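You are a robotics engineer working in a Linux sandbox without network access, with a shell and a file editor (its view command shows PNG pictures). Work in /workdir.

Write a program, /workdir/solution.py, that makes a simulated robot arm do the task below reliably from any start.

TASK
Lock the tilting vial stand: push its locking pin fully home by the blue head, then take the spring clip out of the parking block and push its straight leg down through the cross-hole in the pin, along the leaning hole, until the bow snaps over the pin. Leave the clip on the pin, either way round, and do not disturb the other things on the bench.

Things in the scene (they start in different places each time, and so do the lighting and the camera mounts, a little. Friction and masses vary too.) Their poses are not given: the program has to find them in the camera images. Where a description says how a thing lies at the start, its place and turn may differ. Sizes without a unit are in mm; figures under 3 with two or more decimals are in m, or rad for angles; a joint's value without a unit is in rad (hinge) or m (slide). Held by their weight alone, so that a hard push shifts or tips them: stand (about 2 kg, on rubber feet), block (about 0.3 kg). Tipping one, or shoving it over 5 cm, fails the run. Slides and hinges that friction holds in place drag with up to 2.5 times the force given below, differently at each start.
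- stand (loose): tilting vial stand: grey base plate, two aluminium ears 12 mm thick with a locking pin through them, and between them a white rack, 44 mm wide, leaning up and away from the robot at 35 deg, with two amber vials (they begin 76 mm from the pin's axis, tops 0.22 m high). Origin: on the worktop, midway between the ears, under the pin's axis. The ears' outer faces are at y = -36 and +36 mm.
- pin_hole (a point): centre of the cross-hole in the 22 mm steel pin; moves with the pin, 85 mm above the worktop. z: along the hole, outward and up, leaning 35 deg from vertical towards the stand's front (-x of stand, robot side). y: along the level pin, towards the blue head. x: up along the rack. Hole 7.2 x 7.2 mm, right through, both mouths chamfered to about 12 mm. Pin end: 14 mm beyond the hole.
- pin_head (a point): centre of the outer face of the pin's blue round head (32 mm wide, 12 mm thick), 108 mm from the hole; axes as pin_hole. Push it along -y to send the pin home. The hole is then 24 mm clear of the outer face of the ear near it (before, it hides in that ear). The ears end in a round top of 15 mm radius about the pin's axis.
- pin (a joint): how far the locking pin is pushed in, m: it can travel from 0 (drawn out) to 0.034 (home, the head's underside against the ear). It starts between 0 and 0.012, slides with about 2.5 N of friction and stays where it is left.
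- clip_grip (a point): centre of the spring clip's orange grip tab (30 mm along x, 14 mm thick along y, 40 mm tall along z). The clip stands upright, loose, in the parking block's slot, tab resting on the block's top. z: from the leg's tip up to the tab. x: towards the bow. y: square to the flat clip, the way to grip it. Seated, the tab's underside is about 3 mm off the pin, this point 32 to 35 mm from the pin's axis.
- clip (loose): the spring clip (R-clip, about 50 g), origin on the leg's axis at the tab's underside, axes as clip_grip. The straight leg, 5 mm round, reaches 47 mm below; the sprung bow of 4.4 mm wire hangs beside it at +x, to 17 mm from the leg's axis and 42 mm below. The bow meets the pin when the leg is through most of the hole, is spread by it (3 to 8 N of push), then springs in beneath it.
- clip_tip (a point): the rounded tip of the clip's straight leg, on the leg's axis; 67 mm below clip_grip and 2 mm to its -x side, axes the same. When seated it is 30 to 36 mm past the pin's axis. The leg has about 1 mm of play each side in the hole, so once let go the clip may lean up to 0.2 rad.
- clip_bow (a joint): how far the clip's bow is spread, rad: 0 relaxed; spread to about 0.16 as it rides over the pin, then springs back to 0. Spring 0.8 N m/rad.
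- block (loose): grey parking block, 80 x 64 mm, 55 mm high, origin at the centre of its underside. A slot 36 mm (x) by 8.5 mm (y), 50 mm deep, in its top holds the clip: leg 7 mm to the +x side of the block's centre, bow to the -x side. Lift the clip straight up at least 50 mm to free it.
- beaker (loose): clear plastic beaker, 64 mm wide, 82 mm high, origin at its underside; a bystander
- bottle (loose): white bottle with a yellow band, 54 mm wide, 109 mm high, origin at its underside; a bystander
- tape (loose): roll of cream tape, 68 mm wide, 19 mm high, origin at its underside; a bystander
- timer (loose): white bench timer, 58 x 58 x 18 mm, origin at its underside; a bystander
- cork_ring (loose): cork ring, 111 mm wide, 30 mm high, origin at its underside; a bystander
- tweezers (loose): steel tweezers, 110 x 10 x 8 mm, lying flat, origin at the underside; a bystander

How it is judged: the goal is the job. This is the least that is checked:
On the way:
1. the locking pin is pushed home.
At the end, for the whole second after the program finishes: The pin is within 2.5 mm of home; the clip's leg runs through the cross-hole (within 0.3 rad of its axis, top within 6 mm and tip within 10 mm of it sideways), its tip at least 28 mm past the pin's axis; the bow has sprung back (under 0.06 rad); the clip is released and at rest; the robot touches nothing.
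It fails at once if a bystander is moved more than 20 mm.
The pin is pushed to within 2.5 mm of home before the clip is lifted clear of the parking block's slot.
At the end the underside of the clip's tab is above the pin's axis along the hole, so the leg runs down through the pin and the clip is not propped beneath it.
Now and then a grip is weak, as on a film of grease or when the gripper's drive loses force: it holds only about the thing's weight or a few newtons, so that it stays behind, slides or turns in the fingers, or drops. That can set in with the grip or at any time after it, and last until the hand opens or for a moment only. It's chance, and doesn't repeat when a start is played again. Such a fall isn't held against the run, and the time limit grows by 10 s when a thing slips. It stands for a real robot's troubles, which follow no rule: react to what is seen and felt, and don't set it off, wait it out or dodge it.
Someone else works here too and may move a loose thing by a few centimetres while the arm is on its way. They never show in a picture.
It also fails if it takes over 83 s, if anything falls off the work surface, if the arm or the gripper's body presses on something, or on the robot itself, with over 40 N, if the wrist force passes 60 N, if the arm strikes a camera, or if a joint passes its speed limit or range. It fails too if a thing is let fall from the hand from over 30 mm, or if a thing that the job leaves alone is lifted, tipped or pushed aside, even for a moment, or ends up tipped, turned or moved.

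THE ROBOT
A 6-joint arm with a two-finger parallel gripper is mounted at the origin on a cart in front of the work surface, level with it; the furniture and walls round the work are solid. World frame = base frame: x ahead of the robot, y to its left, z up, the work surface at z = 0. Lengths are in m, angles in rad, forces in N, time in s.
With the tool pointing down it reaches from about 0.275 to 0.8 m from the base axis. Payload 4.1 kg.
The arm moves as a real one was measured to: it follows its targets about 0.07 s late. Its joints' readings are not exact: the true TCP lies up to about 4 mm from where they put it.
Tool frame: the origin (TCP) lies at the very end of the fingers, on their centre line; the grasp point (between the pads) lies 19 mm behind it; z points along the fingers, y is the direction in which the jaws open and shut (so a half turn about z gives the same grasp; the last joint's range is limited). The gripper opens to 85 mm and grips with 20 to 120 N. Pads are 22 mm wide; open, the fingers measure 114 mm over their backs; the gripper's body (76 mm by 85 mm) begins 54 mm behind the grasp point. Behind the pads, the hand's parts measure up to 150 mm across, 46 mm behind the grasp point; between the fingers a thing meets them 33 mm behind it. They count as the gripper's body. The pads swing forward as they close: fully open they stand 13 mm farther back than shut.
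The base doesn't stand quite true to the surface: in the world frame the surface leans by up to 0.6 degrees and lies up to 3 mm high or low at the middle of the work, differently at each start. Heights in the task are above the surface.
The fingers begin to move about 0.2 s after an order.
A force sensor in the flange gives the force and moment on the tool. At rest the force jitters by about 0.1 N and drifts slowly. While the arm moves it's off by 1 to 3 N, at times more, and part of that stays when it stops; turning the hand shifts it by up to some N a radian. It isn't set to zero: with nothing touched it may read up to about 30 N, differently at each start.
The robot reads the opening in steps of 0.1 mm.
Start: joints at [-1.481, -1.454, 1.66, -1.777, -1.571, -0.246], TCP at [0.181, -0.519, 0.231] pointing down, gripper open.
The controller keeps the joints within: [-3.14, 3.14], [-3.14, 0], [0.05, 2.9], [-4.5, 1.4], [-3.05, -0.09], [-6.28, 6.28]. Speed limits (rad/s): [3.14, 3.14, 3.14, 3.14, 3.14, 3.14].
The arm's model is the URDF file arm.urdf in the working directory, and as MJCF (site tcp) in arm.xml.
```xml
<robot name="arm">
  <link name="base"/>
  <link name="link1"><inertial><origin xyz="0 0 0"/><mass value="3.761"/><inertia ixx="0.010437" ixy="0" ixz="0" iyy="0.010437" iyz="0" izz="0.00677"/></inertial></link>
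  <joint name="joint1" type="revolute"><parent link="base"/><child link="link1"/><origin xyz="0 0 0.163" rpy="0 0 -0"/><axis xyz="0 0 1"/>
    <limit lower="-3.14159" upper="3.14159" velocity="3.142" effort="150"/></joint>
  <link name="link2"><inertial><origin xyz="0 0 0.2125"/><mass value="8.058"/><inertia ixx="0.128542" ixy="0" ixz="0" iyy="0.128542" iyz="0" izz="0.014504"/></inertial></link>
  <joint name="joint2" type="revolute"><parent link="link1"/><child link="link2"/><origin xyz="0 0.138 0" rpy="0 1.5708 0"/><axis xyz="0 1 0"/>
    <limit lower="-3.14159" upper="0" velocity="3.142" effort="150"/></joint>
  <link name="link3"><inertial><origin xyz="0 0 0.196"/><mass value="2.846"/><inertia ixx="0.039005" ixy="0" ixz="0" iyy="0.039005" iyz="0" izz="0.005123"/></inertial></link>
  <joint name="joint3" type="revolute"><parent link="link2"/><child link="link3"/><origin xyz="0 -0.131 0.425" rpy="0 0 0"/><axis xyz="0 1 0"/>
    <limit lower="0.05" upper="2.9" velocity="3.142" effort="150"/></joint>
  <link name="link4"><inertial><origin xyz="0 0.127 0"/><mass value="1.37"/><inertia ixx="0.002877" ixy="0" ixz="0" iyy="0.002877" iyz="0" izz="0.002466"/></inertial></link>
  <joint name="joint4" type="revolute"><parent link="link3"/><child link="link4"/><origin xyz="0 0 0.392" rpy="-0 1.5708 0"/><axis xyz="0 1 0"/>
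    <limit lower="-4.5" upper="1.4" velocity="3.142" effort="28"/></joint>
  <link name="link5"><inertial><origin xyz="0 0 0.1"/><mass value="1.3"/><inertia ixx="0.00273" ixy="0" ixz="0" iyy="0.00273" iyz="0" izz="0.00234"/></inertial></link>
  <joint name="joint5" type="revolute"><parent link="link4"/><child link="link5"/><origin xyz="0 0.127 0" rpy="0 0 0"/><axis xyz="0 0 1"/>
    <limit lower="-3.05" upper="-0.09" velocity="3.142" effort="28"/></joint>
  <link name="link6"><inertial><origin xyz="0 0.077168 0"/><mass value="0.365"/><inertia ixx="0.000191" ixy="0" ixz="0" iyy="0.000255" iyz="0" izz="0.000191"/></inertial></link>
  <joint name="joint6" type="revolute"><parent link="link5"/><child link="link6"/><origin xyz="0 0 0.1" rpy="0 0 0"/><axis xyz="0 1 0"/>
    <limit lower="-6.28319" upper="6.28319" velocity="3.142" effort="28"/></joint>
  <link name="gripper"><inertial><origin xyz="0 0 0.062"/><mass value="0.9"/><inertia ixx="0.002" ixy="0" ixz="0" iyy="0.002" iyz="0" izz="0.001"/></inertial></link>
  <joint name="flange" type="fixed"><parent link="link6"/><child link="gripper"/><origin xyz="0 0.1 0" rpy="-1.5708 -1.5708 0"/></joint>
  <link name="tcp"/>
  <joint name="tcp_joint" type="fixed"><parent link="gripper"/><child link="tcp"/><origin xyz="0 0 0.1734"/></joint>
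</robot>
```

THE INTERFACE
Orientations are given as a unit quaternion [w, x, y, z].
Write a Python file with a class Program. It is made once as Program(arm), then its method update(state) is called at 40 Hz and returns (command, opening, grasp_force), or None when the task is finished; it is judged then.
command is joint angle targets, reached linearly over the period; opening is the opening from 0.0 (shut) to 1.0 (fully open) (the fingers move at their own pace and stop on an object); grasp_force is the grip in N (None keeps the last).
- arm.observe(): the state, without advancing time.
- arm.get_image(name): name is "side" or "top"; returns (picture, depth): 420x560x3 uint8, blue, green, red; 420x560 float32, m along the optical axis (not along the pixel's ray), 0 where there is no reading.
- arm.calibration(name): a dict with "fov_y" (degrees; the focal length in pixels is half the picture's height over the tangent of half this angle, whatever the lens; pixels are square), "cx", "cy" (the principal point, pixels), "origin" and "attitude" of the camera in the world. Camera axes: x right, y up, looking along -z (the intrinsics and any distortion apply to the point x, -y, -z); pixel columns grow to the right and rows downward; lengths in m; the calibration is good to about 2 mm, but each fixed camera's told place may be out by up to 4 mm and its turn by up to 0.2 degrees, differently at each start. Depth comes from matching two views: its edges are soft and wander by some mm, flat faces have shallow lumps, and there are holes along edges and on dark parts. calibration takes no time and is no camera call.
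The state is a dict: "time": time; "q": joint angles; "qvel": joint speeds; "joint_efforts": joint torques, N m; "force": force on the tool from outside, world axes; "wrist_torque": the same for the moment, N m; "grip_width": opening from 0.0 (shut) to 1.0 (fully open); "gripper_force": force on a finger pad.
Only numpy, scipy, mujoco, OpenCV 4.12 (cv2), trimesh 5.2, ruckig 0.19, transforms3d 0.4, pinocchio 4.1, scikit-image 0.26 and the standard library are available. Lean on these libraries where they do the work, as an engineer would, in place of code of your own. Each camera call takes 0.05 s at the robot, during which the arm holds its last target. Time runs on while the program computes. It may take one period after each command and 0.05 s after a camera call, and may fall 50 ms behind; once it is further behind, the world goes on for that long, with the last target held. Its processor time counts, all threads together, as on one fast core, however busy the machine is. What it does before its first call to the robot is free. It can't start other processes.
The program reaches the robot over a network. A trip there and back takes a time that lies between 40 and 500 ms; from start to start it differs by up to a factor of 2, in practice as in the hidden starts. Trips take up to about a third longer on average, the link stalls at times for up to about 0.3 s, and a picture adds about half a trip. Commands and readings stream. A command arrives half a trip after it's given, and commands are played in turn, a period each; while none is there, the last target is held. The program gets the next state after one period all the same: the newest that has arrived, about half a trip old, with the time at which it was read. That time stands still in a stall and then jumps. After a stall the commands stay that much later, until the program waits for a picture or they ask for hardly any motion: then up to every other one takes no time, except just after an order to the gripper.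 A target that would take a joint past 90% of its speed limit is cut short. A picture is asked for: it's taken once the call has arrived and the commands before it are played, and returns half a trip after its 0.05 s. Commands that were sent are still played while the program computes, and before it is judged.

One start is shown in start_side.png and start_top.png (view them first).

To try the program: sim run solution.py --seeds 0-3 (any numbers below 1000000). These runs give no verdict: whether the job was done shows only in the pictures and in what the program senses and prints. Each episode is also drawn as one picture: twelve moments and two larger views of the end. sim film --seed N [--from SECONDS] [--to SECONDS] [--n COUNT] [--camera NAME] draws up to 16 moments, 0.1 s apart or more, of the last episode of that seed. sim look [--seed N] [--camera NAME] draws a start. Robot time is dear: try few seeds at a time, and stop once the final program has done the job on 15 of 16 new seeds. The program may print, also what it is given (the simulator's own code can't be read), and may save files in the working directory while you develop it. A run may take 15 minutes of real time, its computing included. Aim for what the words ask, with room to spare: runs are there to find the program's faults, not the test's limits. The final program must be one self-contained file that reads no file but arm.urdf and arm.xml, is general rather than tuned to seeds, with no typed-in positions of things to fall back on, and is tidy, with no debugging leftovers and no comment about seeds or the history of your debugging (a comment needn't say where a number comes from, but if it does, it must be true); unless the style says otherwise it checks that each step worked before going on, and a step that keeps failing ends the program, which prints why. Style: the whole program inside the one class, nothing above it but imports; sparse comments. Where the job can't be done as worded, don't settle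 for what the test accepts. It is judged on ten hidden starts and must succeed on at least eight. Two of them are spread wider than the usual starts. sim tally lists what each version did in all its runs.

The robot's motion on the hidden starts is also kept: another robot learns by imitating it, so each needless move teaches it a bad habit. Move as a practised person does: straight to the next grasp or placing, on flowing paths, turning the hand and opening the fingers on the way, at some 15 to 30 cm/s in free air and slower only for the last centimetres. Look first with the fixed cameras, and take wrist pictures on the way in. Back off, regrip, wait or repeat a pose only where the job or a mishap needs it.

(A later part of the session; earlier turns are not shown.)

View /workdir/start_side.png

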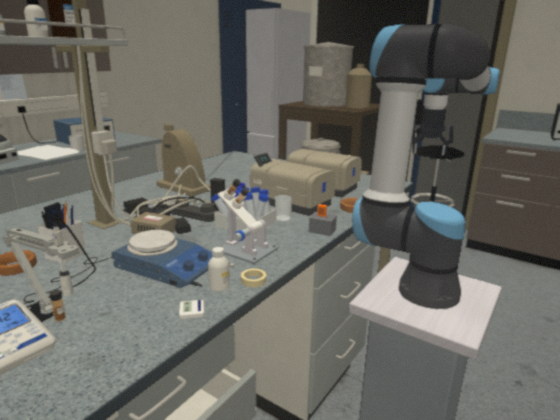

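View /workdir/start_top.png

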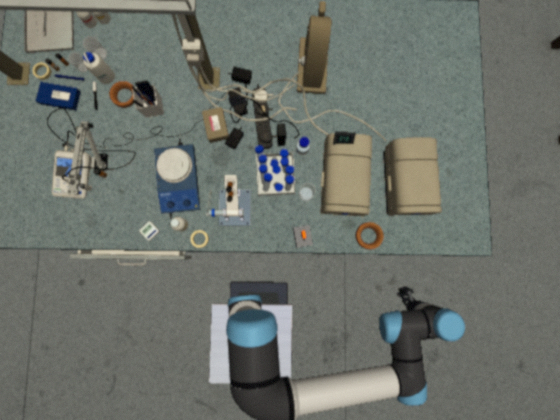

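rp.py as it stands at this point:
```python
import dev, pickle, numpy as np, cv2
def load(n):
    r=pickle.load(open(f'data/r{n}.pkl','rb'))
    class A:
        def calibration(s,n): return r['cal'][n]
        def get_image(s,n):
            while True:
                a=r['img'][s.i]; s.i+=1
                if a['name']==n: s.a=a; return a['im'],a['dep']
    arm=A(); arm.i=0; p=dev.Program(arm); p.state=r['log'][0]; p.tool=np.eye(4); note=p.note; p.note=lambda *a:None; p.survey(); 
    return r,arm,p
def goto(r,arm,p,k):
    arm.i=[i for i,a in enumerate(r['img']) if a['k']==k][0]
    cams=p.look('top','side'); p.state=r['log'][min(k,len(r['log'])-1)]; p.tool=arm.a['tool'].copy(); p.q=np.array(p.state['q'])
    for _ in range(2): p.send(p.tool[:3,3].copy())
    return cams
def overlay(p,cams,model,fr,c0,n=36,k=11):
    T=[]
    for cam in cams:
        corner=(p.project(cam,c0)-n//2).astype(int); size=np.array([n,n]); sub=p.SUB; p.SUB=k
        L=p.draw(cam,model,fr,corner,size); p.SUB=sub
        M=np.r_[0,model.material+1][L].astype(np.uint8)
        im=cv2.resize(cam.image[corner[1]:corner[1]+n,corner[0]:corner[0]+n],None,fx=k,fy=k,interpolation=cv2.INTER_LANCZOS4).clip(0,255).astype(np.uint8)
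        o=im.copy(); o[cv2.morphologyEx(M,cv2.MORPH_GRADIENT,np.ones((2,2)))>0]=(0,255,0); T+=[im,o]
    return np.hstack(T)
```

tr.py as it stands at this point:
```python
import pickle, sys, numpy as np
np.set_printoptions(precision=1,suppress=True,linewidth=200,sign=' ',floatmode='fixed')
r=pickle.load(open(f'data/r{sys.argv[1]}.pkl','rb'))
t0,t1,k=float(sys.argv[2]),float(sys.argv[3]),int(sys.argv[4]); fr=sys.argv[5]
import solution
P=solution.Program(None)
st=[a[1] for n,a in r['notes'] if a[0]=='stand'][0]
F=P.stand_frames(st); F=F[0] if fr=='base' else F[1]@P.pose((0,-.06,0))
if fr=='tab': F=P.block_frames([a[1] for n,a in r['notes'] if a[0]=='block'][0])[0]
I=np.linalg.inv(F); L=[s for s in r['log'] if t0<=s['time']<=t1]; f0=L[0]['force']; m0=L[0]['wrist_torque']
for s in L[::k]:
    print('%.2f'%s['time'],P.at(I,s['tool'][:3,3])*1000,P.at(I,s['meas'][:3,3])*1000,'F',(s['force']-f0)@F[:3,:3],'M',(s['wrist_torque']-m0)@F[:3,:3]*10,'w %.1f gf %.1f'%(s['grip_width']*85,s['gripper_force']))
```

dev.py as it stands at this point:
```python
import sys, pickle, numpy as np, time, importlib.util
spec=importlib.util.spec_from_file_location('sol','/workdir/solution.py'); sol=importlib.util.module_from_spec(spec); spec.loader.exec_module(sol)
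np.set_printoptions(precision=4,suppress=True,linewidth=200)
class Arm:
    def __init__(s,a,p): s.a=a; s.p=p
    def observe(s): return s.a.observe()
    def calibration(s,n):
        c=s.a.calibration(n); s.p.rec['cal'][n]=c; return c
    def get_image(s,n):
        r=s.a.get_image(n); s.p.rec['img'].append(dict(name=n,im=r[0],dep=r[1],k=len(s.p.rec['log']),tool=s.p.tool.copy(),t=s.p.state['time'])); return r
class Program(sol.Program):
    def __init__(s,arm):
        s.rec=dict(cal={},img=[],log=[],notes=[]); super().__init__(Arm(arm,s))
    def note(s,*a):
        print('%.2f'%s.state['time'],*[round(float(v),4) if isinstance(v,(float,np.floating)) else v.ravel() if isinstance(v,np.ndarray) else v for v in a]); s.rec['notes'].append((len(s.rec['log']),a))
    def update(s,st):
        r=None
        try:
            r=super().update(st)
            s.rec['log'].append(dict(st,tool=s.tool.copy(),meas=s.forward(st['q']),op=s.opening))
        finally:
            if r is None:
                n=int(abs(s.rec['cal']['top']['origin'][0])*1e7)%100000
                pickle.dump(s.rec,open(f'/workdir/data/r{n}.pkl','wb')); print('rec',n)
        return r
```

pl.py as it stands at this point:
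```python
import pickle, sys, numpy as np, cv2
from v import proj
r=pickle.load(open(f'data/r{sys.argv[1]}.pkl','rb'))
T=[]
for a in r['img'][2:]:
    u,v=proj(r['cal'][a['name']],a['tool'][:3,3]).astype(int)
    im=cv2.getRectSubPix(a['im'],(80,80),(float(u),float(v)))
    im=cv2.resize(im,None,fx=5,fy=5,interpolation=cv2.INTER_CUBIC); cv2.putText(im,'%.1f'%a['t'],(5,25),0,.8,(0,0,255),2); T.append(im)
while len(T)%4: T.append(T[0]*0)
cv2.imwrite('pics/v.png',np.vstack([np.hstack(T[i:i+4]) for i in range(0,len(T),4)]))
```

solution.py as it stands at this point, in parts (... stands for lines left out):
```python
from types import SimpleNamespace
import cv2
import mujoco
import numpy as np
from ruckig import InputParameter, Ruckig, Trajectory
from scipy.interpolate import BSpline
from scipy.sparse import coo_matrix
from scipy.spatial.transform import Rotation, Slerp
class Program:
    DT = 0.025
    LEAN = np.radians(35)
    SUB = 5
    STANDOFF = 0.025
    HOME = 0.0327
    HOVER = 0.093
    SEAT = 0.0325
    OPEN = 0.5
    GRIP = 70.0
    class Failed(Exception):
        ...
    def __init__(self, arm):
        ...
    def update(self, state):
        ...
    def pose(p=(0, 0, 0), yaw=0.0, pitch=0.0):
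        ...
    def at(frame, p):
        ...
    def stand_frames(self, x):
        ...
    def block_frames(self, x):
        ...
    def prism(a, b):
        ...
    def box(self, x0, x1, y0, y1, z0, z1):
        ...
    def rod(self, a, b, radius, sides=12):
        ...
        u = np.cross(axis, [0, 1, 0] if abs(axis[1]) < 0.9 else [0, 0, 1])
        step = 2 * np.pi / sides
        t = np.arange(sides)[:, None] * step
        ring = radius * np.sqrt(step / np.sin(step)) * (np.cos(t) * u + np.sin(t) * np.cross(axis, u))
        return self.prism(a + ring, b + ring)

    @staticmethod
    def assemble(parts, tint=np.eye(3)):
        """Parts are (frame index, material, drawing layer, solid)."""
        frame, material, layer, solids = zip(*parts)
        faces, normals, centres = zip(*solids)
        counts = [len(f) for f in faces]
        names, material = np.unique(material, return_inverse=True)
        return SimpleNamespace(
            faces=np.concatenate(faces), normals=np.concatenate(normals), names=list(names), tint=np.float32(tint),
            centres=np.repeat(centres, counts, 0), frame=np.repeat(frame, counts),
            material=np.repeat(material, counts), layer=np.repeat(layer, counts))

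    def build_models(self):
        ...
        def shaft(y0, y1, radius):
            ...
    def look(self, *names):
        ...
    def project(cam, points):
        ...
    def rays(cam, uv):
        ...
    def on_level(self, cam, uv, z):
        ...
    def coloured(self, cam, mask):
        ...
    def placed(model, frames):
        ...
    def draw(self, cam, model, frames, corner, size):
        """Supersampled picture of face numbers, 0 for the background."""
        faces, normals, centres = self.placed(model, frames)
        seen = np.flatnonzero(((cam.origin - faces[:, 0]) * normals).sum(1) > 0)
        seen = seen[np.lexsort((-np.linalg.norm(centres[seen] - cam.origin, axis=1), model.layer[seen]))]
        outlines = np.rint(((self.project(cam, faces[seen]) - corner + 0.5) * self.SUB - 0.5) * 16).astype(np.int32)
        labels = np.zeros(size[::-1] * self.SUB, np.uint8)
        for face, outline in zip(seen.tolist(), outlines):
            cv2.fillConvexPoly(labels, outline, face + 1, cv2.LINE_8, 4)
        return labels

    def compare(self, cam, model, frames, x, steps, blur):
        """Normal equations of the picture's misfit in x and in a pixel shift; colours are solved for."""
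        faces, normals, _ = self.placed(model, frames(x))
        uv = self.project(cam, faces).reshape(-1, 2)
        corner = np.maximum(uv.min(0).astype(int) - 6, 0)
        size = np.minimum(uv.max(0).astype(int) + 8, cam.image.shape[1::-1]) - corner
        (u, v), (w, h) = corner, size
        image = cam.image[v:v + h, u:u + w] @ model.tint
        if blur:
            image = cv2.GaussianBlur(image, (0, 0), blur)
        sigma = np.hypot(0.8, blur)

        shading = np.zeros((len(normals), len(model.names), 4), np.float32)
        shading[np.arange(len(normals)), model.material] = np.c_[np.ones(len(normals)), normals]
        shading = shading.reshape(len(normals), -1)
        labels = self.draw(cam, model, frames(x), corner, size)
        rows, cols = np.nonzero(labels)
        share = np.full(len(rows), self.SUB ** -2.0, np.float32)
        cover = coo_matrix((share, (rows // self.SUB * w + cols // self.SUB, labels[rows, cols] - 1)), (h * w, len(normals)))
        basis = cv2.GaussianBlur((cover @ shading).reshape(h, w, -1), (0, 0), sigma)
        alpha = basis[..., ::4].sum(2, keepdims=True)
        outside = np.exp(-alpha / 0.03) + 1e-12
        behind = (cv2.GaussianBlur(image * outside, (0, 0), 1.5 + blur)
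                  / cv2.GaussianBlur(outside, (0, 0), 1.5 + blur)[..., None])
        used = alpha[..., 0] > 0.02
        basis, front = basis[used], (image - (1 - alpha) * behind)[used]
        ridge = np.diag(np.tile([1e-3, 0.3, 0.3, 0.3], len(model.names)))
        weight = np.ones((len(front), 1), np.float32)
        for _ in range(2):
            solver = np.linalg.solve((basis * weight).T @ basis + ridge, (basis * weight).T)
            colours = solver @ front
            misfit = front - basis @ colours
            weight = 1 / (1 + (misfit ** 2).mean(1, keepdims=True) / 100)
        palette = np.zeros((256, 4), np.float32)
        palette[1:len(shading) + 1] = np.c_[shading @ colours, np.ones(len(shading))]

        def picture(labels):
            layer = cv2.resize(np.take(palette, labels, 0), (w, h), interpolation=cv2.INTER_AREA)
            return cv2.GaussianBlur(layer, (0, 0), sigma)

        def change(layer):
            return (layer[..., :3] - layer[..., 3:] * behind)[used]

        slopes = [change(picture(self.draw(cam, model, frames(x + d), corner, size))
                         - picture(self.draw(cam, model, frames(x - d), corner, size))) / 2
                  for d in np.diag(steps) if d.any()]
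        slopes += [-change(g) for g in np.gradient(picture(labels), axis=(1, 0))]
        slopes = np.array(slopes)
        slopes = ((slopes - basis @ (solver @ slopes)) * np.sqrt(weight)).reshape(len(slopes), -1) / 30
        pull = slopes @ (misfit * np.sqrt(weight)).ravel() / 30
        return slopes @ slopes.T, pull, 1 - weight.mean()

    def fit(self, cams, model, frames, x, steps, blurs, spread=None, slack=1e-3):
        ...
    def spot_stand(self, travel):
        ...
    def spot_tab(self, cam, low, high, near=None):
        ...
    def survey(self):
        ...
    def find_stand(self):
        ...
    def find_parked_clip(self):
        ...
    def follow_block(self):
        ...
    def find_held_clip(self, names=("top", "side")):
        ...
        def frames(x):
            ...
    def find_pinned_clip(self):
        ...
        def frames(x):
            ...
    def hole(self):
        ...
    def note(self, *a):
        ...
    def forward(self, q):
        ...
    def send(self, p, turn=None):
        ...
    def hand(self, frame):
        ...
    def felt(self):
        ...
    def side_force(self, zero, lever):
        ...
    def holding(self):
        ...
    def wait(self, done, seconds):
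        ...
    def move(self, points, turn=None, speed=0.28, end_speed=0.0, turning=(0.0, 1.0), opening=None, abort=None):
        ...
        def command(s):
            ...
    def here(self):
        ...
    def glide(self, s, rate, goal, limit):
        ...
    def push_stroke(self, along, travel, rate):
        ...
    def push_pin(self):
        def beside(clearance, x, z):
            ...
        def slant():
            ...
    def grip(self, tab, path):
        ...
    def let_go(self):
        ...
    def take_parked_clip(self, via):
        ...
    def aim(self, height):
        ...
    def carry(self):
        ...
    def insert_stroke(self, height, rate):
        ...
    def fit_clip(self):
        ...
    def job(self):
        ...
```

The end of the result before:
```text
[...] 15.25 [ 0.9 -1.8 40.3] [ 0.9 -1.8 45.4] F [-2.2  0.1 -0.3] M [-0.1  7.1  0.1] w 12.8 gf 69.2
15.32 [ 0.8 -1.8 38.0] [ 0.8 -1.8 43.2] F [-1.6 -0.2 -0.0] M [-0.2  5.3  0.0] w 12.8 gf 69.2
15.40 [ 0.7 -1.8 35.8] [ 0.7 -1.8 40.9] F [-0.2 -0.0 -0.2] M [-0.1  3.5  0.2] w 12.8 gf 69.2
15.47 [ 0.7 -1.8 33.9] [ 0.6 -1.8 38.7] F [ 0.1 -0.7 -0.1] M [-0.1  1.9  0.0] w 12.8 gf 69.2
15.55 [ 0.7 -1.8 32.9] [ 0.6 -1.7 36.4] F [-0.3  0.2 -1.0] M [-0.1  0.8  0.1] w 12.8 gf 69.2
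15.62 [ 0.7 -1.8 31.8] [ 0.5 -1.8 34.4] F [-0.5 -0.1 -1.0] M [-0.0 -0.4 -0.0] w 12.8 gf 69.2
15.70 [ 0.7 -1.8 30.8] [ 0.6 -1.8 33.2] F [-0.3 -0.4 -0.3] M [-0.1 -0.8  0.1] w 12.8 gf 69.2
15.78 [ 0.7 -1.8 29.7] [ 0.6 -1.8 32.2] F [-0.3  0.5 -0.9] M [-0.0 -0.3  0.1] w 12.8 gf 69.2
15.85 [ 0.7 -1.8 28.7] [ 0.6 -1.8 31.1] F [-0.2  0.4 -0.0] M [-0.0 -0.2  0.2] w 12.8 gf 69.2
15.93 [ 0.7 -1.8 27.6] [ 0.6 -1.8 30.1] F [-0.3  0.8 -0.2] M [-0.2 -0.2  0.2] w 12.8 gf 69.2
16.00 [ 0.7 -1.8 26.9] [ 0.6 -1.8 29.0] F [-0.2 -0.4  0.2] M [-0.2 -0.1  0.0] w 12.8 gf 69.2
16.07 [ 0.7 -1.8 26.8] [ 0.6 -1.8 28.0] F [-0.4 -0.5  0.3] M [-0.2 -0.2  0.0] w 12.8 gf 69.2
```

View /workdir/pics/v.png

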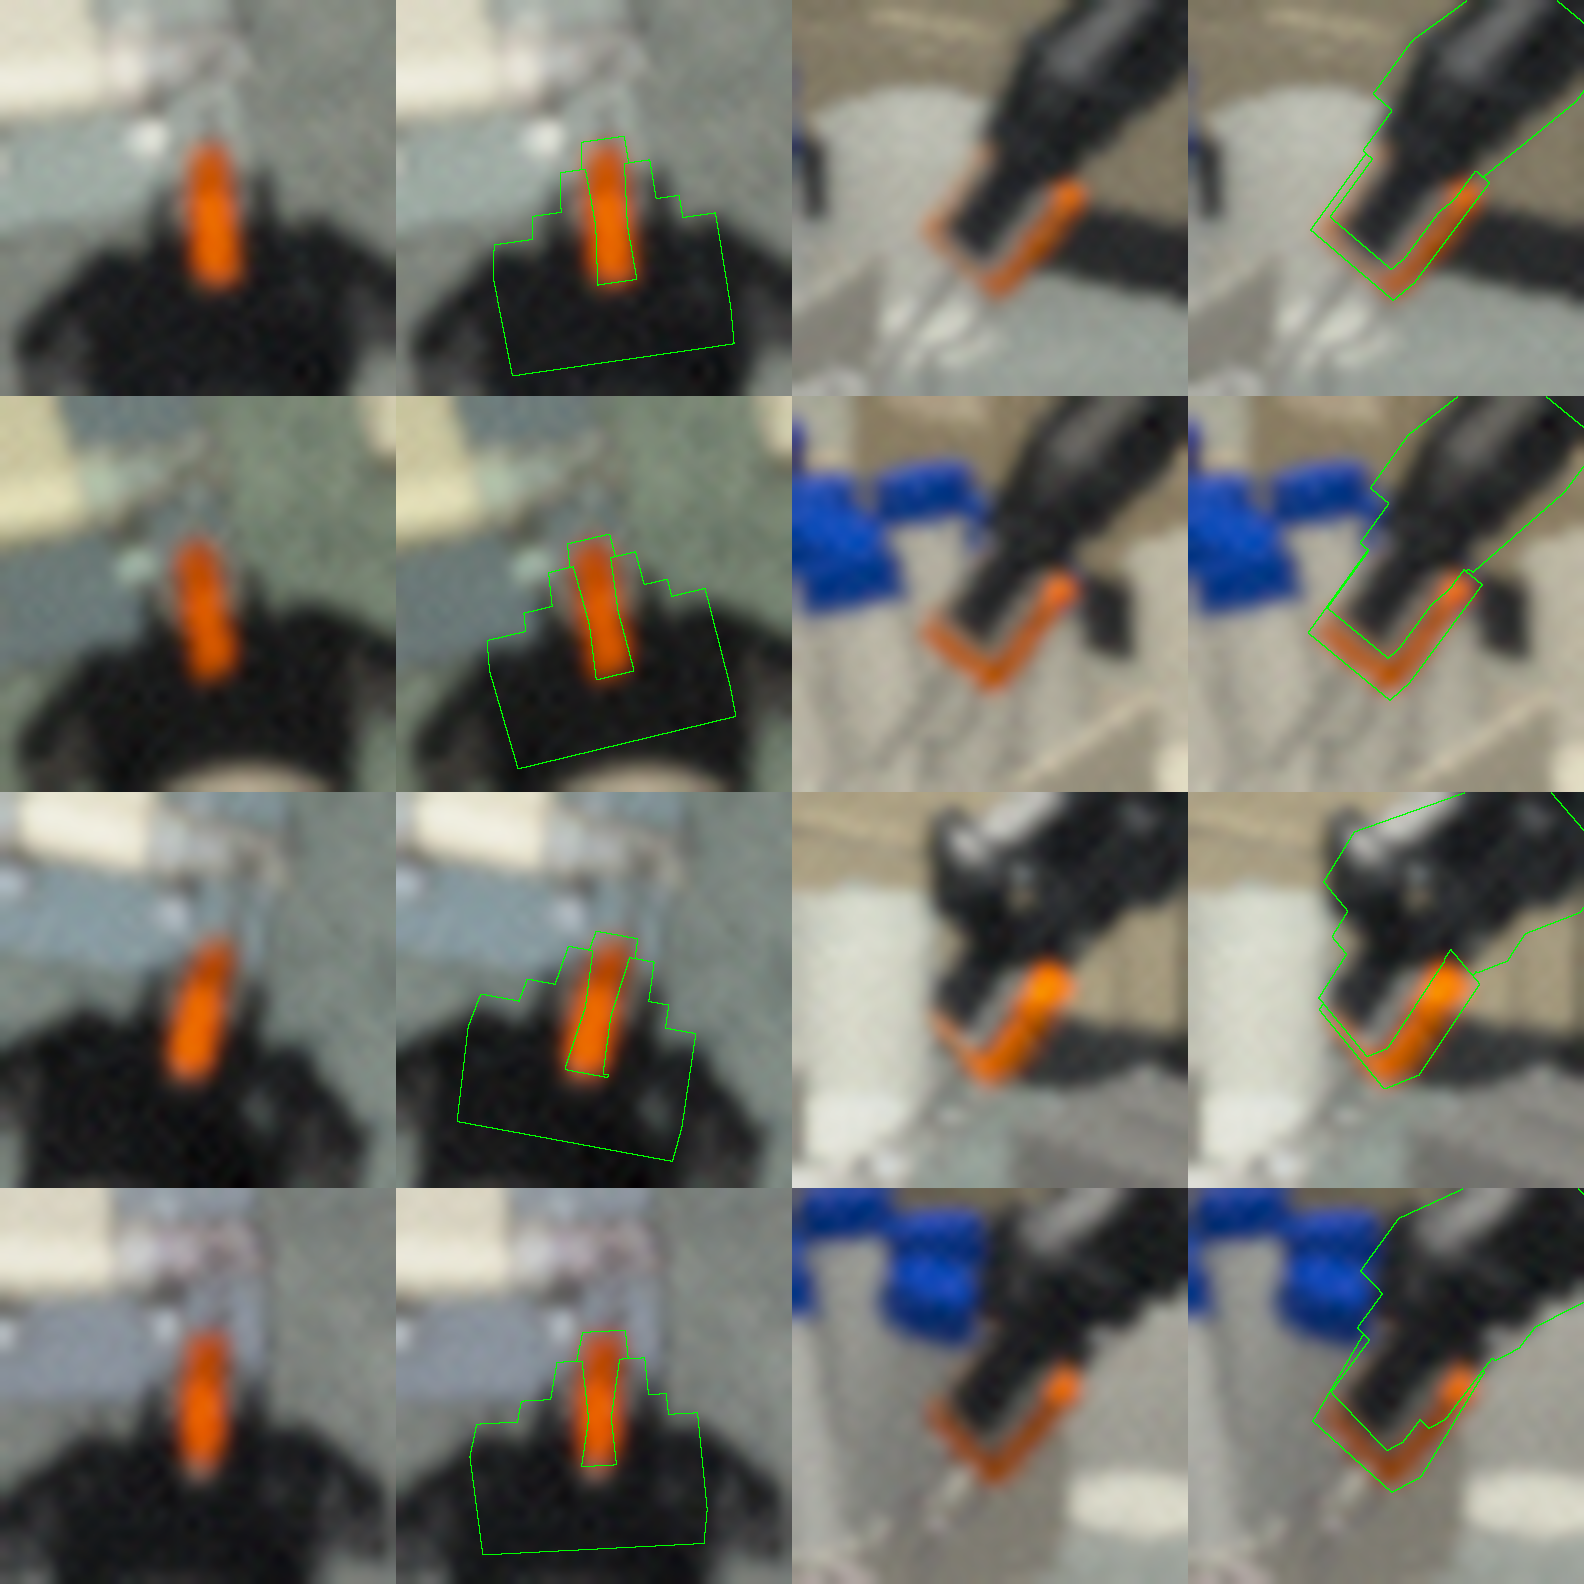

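```bash
cd /workdir; python - <<'E'
s=open('solution.py').read()
s=s.replace("np.lexsort((-np.linalg.norm(centres[seen] - cam.origin, axis=1), model.layer[seen]))","np.lexsort((centres[seen] @ (cam.origin - faces[0, 0]), model.layer[seen]))")
open('solution.py','w').write(s)
E
cat > t6.py <<'E'
from rp import *
import sys
from multiprocessing import Pool
def build(p,g):
    box=p.box
    tint=np.array([[g['lum']]*3,[0,-.5,.5],[-.35,.35,0]]).T
    a,b,c=g['a'],g['b'],g['c']
    rim=np.array([[a,b-c],[a-c,b],[-a+c,b],[-a,b-c],[-a,-b+c],[-a+c,-b],[a-c,-b],[a,-b+c]])
    tab=(0,'tab',2,p.prism(np.c_[rim,[-g['h']]*8],np.c_[rim,[g['h']]*8]))
    S=[('pad',box(-g['pw'],g['pw'],0,g['pt'],-38,0),.3),('hand',box(-g['fw'],g['fw'],g['pt'],g['ft'],-38,-g['fz']),.4),('hand',box(-g['kw'],g['kw'],g['k0'],g['k1'],-55,-g['kz']),.5)]
    F=[(f,m,2,s[:2]+((0,y,0),)) for f in (2,3) for m,s,y in S]
    p.held_model=p.assemble([tab,(1,'hand',0,box(-18,18,-35,35,-70,-50))]+F,tint); p.tab_model=p.assemble([tab],tint)
G=dict(lum=.05,a=15,b=7,c=.5,h=20,pw=11,pt=7,fw=8,ft=9,fz=3,kw=13,k0=7,k1=20,kz=30)
def cases(ns):
    C=[]
    for n in ns:
        r0=pickle.load(open(f'data/r{n}.pkl','rb'))
        ks=sorted({k for k,a in r0['notes'] if a[0] in('held','hover')})
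        for k in ks:
            r,arm,p=load(n); goto(r,arm,p,k); p.stand[4]=.034; p.find_stand()
            p.offset=np.array([0,.0,0]); p.grasp=np.eye(4); p.grasp[:3,:3]=np.diag([1,-1,-1]) if p.tool[0,0]<0 else np.diag([-1,1,-1]); p.grasp[2,3]=-.003
            C.append(p)
    return C
C=cases(sys.argv[1:])
def run(p,g):
    build(p,g); fits=[]; f0=type(p).fit
    def fit(*a,**k):
        R=f0(p,*a,**k); fits.append((a,R)); return R
    p.fit=fit; T=p.find_held_clip(); del p.fit
    return fits[0],p.at(np.linalg.inv(p.hole()),T[:3,3])
def ev(g):
    R=[run(p,g) for p in C]; return np.mean([f[0][1][2] for f in R]),np.array([f[0][1][0][5] for f in R])
if __name__=='__main__':
    with Pool(4) as P:
        for l,r in zip((.02,.05,.1,.2),P.map(ev,[dict(G,lum=l) for l in (.02,.05,.1,.2)])): print(l,r)
        best=ev(G)[0]
        for it in range(2):
          for k in list(G)[1:]:
            sc=.5 if k in 'abch' else 1 if k in('pw','pt') else 2
            gs=[dict(G,**{k:max(.1,G[k]+d*sc)}) for d in (-2,-1,1,2)]; R=P.map(ev,gs); i=np.argmin([r[0] for r in R])
            if R[i][0]<best: best=R[i][0]; G=gs[i]; print(k,G[k],best,R[i][1])
    print(G); out=[]
    for p in C:
        (a,R),t=run(p,G); print(R[0],t); fr=a[2](R[0]); out.append(overlay(p,a[0],a[1],fr,fr[0][:3,3],30,10))
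    cv2.imwrite('pics/v.png',np.vstack(out))
E
export OMP_NUM_THREADS=1 OPENBLAS_NUM_THREADS=1; time python t6.py 97606 35118 37409 74890
```

View /workdir/pics/v.png

```text
0.02 (np.float64(0.03660395240031591), array([0., 0., 0., 0., 0., 0.]))
0.05 (np.float64(0.05333071111854911), array([0., 0., 0., 0., 0., 0.]))
0.1 (np.float64(0.09551825814219916), array([0., 0., 0., 0., 0., 0.]))
0.2 (np.float64(0.18608779761547264), array([0., 0., 0., 0., 0., 0.]))
a 14.0 0.05017809286899238 [0. 0. 0. 0. 0. 0.]
b 6.0 0.04687614176217306 [0. 0. 0. 0. 0. 0.]
c 1.5 0.046529040897730446 [0. 0. 0. 0. 0. 0.]
h 19.0 0.04434940995105798 [0. 0. 0. 0. 0. 0.]
pw 9 0.0429606856849283 [0. 0. 0. 0. 0. 0.]
pt 5 0.04229868112811541 [0. 0. 0. 0. 0. 0.]
kw 11 0.03973195335383926 [0. 0. 0. 0. 0. 0.]
k0 11 0.039507839390600014 [0. 0. 0. 0. 0. 0.]
k1 16 0.03890198342964684 [0. 0. 0. 0. 0. 0.]
kz 34 0.038487244292315086 [0. 0. 0. 0. 0. 0.]
c 2.0 0.03841730349470119 [0. 0. 0. 0. 0. 0.]
pw 8 0.038246954179384 [0. 0. 0. 0. 0. 0.]
{'lum': 0.05, 'a': 14.0, 'b': 6.0, 'c': 2.0, 'h': 19.0, 'pw': 8, 'pt': 5, 'fw': 8, 'ft': 9, 'fz': 3, 'kw': 11, 'k0': 11, 'k1': 16, 'kz': 34}
[-0.0043 -0.0006  0.0016 -0.0018 -0.0047  0.    ] [-0.0072  0.0024  0.092 ]
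[-0.0015 -0.001   0.0003 -0.0034 -0.0017  0.    ] [-0.0073  0.0019  0.0946]
[-0.0009 -0.0008 -0.0005 -0.0025 -0.0002  0.    ] [-0.0026 -0.0004  0.0303]
[-0.0021 -0.0051  0.0068 -0.0024 -0.0061  0.    ] [-0.0065  0.0018  0.0923]
[-0.0018 -0.0052  0.0066 -0.0015 -0.006   0.    ] [-0.0035 -0.0017  0.0312]
[-0.0027  0.0015  0.0008 -0.0001 -0.002   0.    ] [-0.005  -0.001   0.0942]
/workdir/solution.py:79: RuntimeWarning: invalid value encountered in divide
  return faces, normals / np.linalg.norm(normals, axis=1, keepdims=True), centre
/workdir/solution.py:79: RuntimeWarning: invalid value encountered in divide
  return faces, normals / np.linalg.norm(normals, axis=1, keepdims=True), centre

real	0m50.090s
user	2m42.135s
sys	0m0.554s
```

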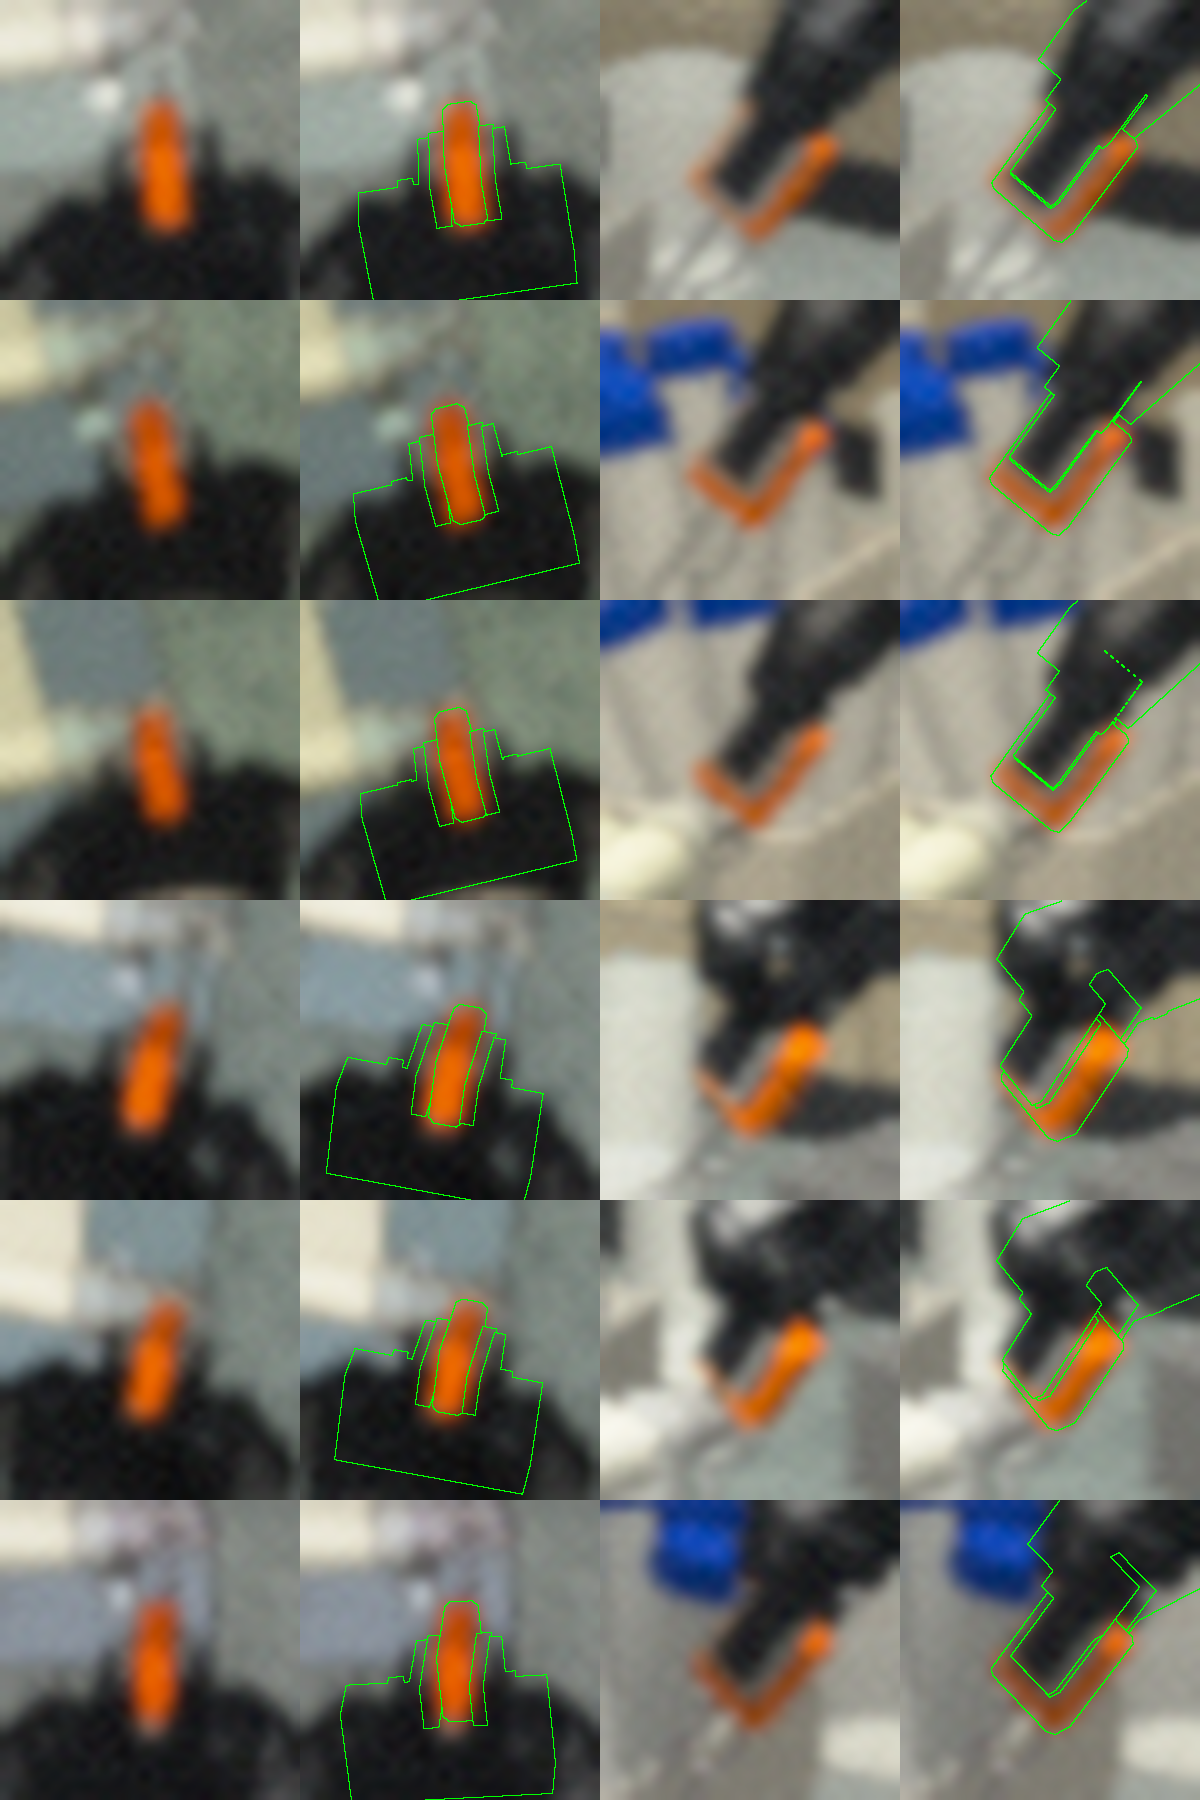

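```bash
cd /workdir; python - <<'E'
s=open('solution.py').read()
s=s.replace("def assemble(parts, tint=np.eye(3)):","def assemble(parts, tint=np.eye(3), softness=0.8):").replace("tint=np.float32(tint),","tint=np.float32(tint), softness=softness,").replace("np.hypot(0.8, blur)","np.hypot(model.softness, blur)")
open('solution.py','w').write(s)
s=open('t6.py').read()
s=s.replace("+F,tint); p.tab_model=p.assemble([tab],tint)","+F,tint,g['sg']); p.tab_model=p.assemble([tab],tint,g['sg'])").replace("fits.append((a,R))","fits.append((a,(R[0].copy(),)+R[1:]))")
s=s.replace("('pad',","(g['pm'],").replace("G=dict(lum=.05,","G=dict(sg=1.1,pm='hand',lum=.05,").replace("c=.5","c=1.5").replace("kw=13,k0=7,k1=20,kz=30","kw=12,k0=9,k1=18,kz=32")
s=s[:s.index("def ev")]+'''def ev(g):
    R=[run(p,g) for p in C]; return np.mean([f[0][1][2] for f in R]),np.array([f[0][1][0][5] for f in R]),np.array([f[1] for f in R])
np.set_printoptions(precision=1,floatmode='fixed',sign=' ')
V=[dict(sg=s,lum=l,pm=pm) for l in (0.0,.05) for pm in('hand','pad') for s in (.8,1,1.2,1.4)]+[dict(pw=9),dict(c=3),dict(h=19.5,a=14.5,b=6.5),dict(lum=.15,pm='pad',sg=.9)]
with Pool(4) as P:
    for v,r in zip(V,P.map(ev,[dict(G,**v) for v in V])): print(v,'%.4f'%r[0],'\\n   pitch',r[1]*100,'x',r[2][:,0]*1000,'y',r[2][:,1]*1000,'z',r[2][:,2]*1000)
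'''
open('t6.py','w').write(s)
E
export OMP_NUM_THREADS=1 OPENBLAS_NUM_THREADS=1; time python t6.py 97606 35118 37409 74890; python tr.py 37409 13.5 16 4 hole | cut -c1-120
```

```text
{'sg': 0.8, 'lum': 0.0, 'pm': 'hand'} 0.0354 
   pitch [-1.7 -1.4 -3.5  0.8  5.3 -1.6] x [-5.4 -5.7 -1.2 -5.0 -0.9 -3.5] y [ 1.6  1.3 -1.1  1.0 -2.3 -1.7] z [ 93.7  95.8  31.2  92.8  31.4  94.3]
{'sg': 1, 'lum': 0.0, 'pm': 'hand'} 0.0325 
   pitch [-2.2 -2.3 -4.2 -0.9  5.6 -2.9] x [-5.0 -5.5 -0.9 -5.0  0.5 -3.1] y [ 1.6  1.3 -1.1  1.1 -2.3 -1.8] z [ 93.9  96.5  31.4  93.2  30.4  94.3]
{'sg': 1.2, 'lum': 0.0, 'pm': 'hand'} 0.0353 
   pitch [-2.2 -2.3 -4.4  2.7  5.5 -2.6] x [-4.9 -5.5 -0.9 -4.0  1.1 -2.9] y [ 1.6  1.2 -1.1  1.0 -2.2 -1.8] z [ 94.2  97.0  31.0  93.5  30.5  94.2]
{'sg': 1.4, 'lum': 0.0, 'pm': 'hand'} 0.0401 
   pitch [-4.1 -2.3 -5.3  2.0  5.8 -4.0] x [-4.9 -5.2 -0.8 -1.5  1.5 -2.7] y [ 1.6  1.2 -1.1  1.1 -2.2 -1.8] z [ 94.2  97.1  31.1  92.3  30.3  94.2]
{'sg': 0.8, 'lum': 0.0, 'pm': 'pad'} 0.0321 
   pitch [-0.1 -1.4 -4.0  1.4  5.1 -1.7] x [-5.5 -5.5 -1.1 -4.9  0.0 -3.3] y [ 1.7  1.2 -1.0  1.0 -2.3 -1.8] z [ 92.9  96.1  31.2  92.9  30.6  94.3]
{'sg': 1, 'lum': 0.0, 'pm': 'pad'} 0.0315 
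   pitch [-2.1 -1.2 -4.3  1.3  4.1 -3.4] x [-5.1 -5.1 -0.8 -4.9  0.9 -2.8] y [ 1.6  1.2 -1.1  1.0 -2.2 -1.8] z [ 94.1  97.2  31.3  92.8  30.4  94.7]
{'sg': 1.2, 'lum': 0.0, 'pm': 'pad'} 0.0332 
   pitch [-3.1 -1.8 -4.7  0.5  4.5 -3.9] x [-4.8 -5.0 -0.3 -3.4  1.5 -2.4] y [ 1.6  1.2 -1.1  1.1 -2.3 -1.9] z [ 94.6  98.2  32.1  93.1  30.7  95.1]
{'sg': 1.4, 'lum': 0.0, 'pm': 'pad'} 0.0362 
   pitch [-3.8 -1.4 -5.7  1.6  3.2 -5.5] x [-5.0 -4.2 -0.0 -0.8  2.2 -2.1] y [ 1.5  1.2 -1.1  1.1 -2.3 -1.9] z [ 95.1  98.7  32.5  93.2  30.9  95.6]
{'sg': 0.8, 'lum': 0.05, 'pm': 'hand'} 0.0555 
   pitch [ 0.5 -0.9 -2.9 -0.2  3.3 -2.9] x [-5.4 -5.6 -1.0 -5.1 -1.8 -3.6] y [ 1.6  1.3 -0.9  1.1 -2.2 -1.7] z [ 93.4  95.8  31.3  93.1  32.2  94.5]
{'sg': 1, 'lum': 0.05, 'pm': 'hand'} 0.0527 
   pitch [-1.0 -1.2 -3.1 -0.4  5.6 -2.0] x [-5.2 -5.3 -0.6 -5.2 -0.6 -3.3] y [ 1.7  1.2 -1.0  1.1 -2.3 -1.7] z [ 93.7  96.4  31.2  93.2  31.9  94.4]
{'sg': 1.2, 'lum': 0.05, 'pm': 'hand'} 0.0544 
   pitch [-2.4 -1.4 -3.3  1.0  5.3 -3.0] x [-5.0 -5.0 -0.4 -4.8  0.8 -3.0] y [ 1.6  1.3 -1.0  1.1 -2.2 -1.8] z [ 94.1  96.6  31.0  93.7  31.1  94.2]
{'sg': 1.4, 'lum': 0.05, 'pm': 'hand'} 0.0611 
   pitch [-2.7 -1.1 -4.1  2.4  5.3 -4.2] x [-4.8 -4.8 -0.4 -2.3  1.3 -2.7] y [ 1.7  1.3 -1.0  1.1 -2.2 -1.8] z [ 94.1  96.7  31.1  93.5  30.3  94.3]
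{'sg': 0.8, 'lum': 0.05, 'pm': 'pad'} 0.0504 
   pitch [ 0.2 -0.5 -3.6  0.8  5.4 -2.7] x [-5.4 -5.6 -1.0 -5.0 -1.0 -3.6] y [ 1.6  1.3 -1.0  1.1 -2.4 -1.7] z [ 92.8  95.9  31.1  93.1  31.6  94.4]
{'sg': 1, 'lum': 0.05, 'pm': 'pad'} 0.0495 
   pitch [-1.5 -0.9 -2.6  1.7  4.7 -3.3] x [-5.1 -5.3 -0.3 -4.6 -0.6 -3.1] y [ 1.6  1.3 -1.0  1.1 -2.3 -1.8] z [ 93.6  96.6  31.4  93.7  32.1  94.7]
{'sg': 1.2, 'lum': 0.05, 'pm': 'pad'} 0.0520 
   pitch [-2.2 -1.1 -3.5 -0.1  4.5 -5.0] x [-4.8 -4.7  0.0 -3.3  1.0 -2.5] y [ 1.6  1.3 -1.0  1.1 -2.2 -1.8] z [ 94.6  97.9  31.6  94.4  31.8  95.5]
{'sg': 1.4, 'lum': 0.05, 'pm': 'pad'} 0.0562 
   pitch [-4.1 -0.7 -5.0 -0.3  4.5 -5.7] x [-4.6 -3.8  0.4 -2.1  1.5 -2.2] y [ 1.6  1.2 -1.0  1.0 -2.3 -1.9] z [ 95.0  98.1  32.5  94.7  32.4  96.3]
{'pw': 9} 0.0509 
   pitch [ 0.0 -1.7 -3.0 -1.7  0.1 -3.7] x [-5.4 -6.0 -0.9 -5.7 -2.7 -4.1] y [ 1.7  1.4 -0.9  1.2 -2.1 -1.6] z [ 92.8  95.1  30.6  92.7  31.2  93.6]
{'c': 3} 0.0512 
   pitch [-0.8  0.7 -2.5  0.8  5.4 -2.5] x [-5.4 -4.7 -0.7 -5.6 -0.8 -3.3] y [ 1.8  1.4 -0.9  1.2 -2.2 -1.7] z [ 93.8  96.5  31.5  93.2  31.9  94.4]
{'h': 19.5, 'a': 14.5, 'b': 6.5} 0.0482 
   pitch [ 0.2 -0.3 -1.8  0.0  3.4 -1.3] x [-5.7 -5.7 -1.1 -5.8 -2.5 -3.4] y [ 2.0  1.6 -0.7  1.4 -2.0 -1.4] z [ 93.7  96.4  31.2  92.8  31.5  94.8]
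{'lum': 0.15, 'pm': 'pad', 'sg': 0.9} 0.1341 
   pitch [-0.2  2.0  0.6 -2.3  3.9 -4.1] x [-5.9 -5.2 -0.3 -4.3 -1.2 -3.8] y [ 1.8  1.4 -0.8  1.4 -2.2 -1.5] z [ 92.4  95.2  31.6  93.2  32.6  95.8]
13.51 [ 15.5 -12.3  63.4] [ 15.4 -12.3  65.9] F [ 0.0  0.0  0.0] M [ 0.0  0.0  0.0] w 12.8 gf 68.7
13.61 [ 15.5 -12.3  62.0] [ 15.4 -12.3  64.5] F [-0.0 -0.3 -0.6] M [ 0.0  0.0 -0.1] w 12.8 gf 68.7
13.71 [ 15.5 -12.3  60.6] [ 15.4 -12.3  63.1] F [ 0.0 -0.0 -1.0] M [ 0.1 -0.0  0.1] w 12.8 gf 68.7
13.81 [ 15.5 -12.3  59.2] [ 15.4 -12.3  61.8] F [ 0.5  0.2 -1.1] M [ 0.0  0.0  0.3] w 12.8 gf 68.7
13.91 [ 15.5 -12.3  57.8] [ 15.4 -12.3  60.4] F [ 0.5  0.1 -1.1] M [ 0.2  0.1  0.2] w 12.8 gf 68.7
14.01 [ 15.5 -12.3  56.4] [ 15.4 -12.3  59.1] F [-0.4 -0.4 -1.0] M [ 0.1 -0.1  0.1] w 12.8 gf 68.7
14.11 [ 15.5 -12.3  55.0] [ 15.4 -12.3  57.7] F [ 0.6  0.3 -1.2] M [-0.0 -0.1 -0.1] w 12.8 gf 68.7
14.21 [ 15.5 -12.3  53.6] [ 15.4 -12.3  56.3] F [ 0.3  0.4 -0.8] M [-0.0  0.0  0.3] w 12.8 gf 68.7
14.31 [ 15.5 -12.3  52.0] [ 15.4 -12.3  54.9] F [ 0.2  1.1 -1.1] M [-0.1 -0.1  0.1] w 12.8 gf 68.7
14.41 [ 15.5 -12.3  49.0] [ 15.4 -12.3  53.5] F [ 0.8  0.3 -0.5] M [-0.0 -0.0  0.2] w 12.8 gf 68.7
14.51 [ 15.5 -12.3  46.0] [ 15.4 -12.2  51.7] F [ 0.2 -0.1 -0.8] M [ 0.0 -0.1  0.1] w 12.8 gf 68.7
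14.61 [ 15.5 -12.3  43.0] [ 15.4 -12.3  48.8] F [ 0.5  1.0 -0.4] M [-0.2  0.2  0.1] w 12.8 gf 68.7
14.71 [ 15.5 -12.3  40.0] [ 15.4 -12.2  45.8] F [-0.1  0.4 -1.0] M [ 0.2  1.1  0.1] w 12.8 gf 68.8
14.81 [ 15.3 -12.2  37.0] [ 15.3 -12.2  42.7] F [-2.0  0.0  1.1] M [-0.1  4.9  0.1] w 12.8 gf 68.8
14.91 [ 15.2 -12.2  34.0] [ 15.2 -12.2  39.7] F [-2.0  0.2  1.3] M [ 0.1  5.4 -0.0] w 12.8 gf 68.9
15.01 [ 15.1 -12.2  31.0] [ 15.1 -12.2  36.7] F [-1.2  0.2  2.0] M [-0.3  3.7  0.0] w 12.8 gf 68.9
15.11 [ 15.0 -12.2  28.0] [ 15.0 -12.2  33.7] F [-1.8  0.4  2.0] M [-0.2  2.4  0.0] w 12.8 gf 68.9
15.21 [ 15.0 -12.2  25.6] [ 15.0 -12.2  30.8] F [-0.6  0.7  0.1] M [-0.1  0.9  0.0] w 12.8 gf 68.9
15.31 [ 15.0 -12.2  24.3] [ 15.0 -12.2  27.8] F [ 0.4  0.6 -0.7] M [ 0.0 -0.2  0.1] w 12.8 gf 68.8
15.41 [ 15.0 -12.2  22.9] [ 14.9 -12.2  25.5] F [ 1.8  0.5 -0.6] M [-0.0 -1.4  0.3] w 12.8 gf 68.8
15.51 [ 15.0 -12.2  21.5] [ 15.0 -12.2  24.1] F [ 0.7  1.1  0.5] M [-0.1 -1.0  0.2] w 12.8 gf 68.8
15.61 [ 15.0 -12.2  20.1] [ 15.0 -12.2  22.7] F [ 0.7  0.6  0.4] M [-0.2 -1.1  0.1] w 12.8 gf 68.8
15.71 [ 15.0 -12.2  18.8] [ 15.0 -12.2  21.3] F [ 0.9  0.0 -0.1] M [-0.1 -1.2  0.0] w 12.8 gf 68.8
15.81 [ 15.0 -12.2  18.6] [ 15.0 -12.2  19.9] F [ 0.1  0.8 -0.3] M [-0.1 -1.3  0.1] w 12.8 gf 68.8

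real	0m15.710s
user	0m37.122s
sys	0m0.446s
```

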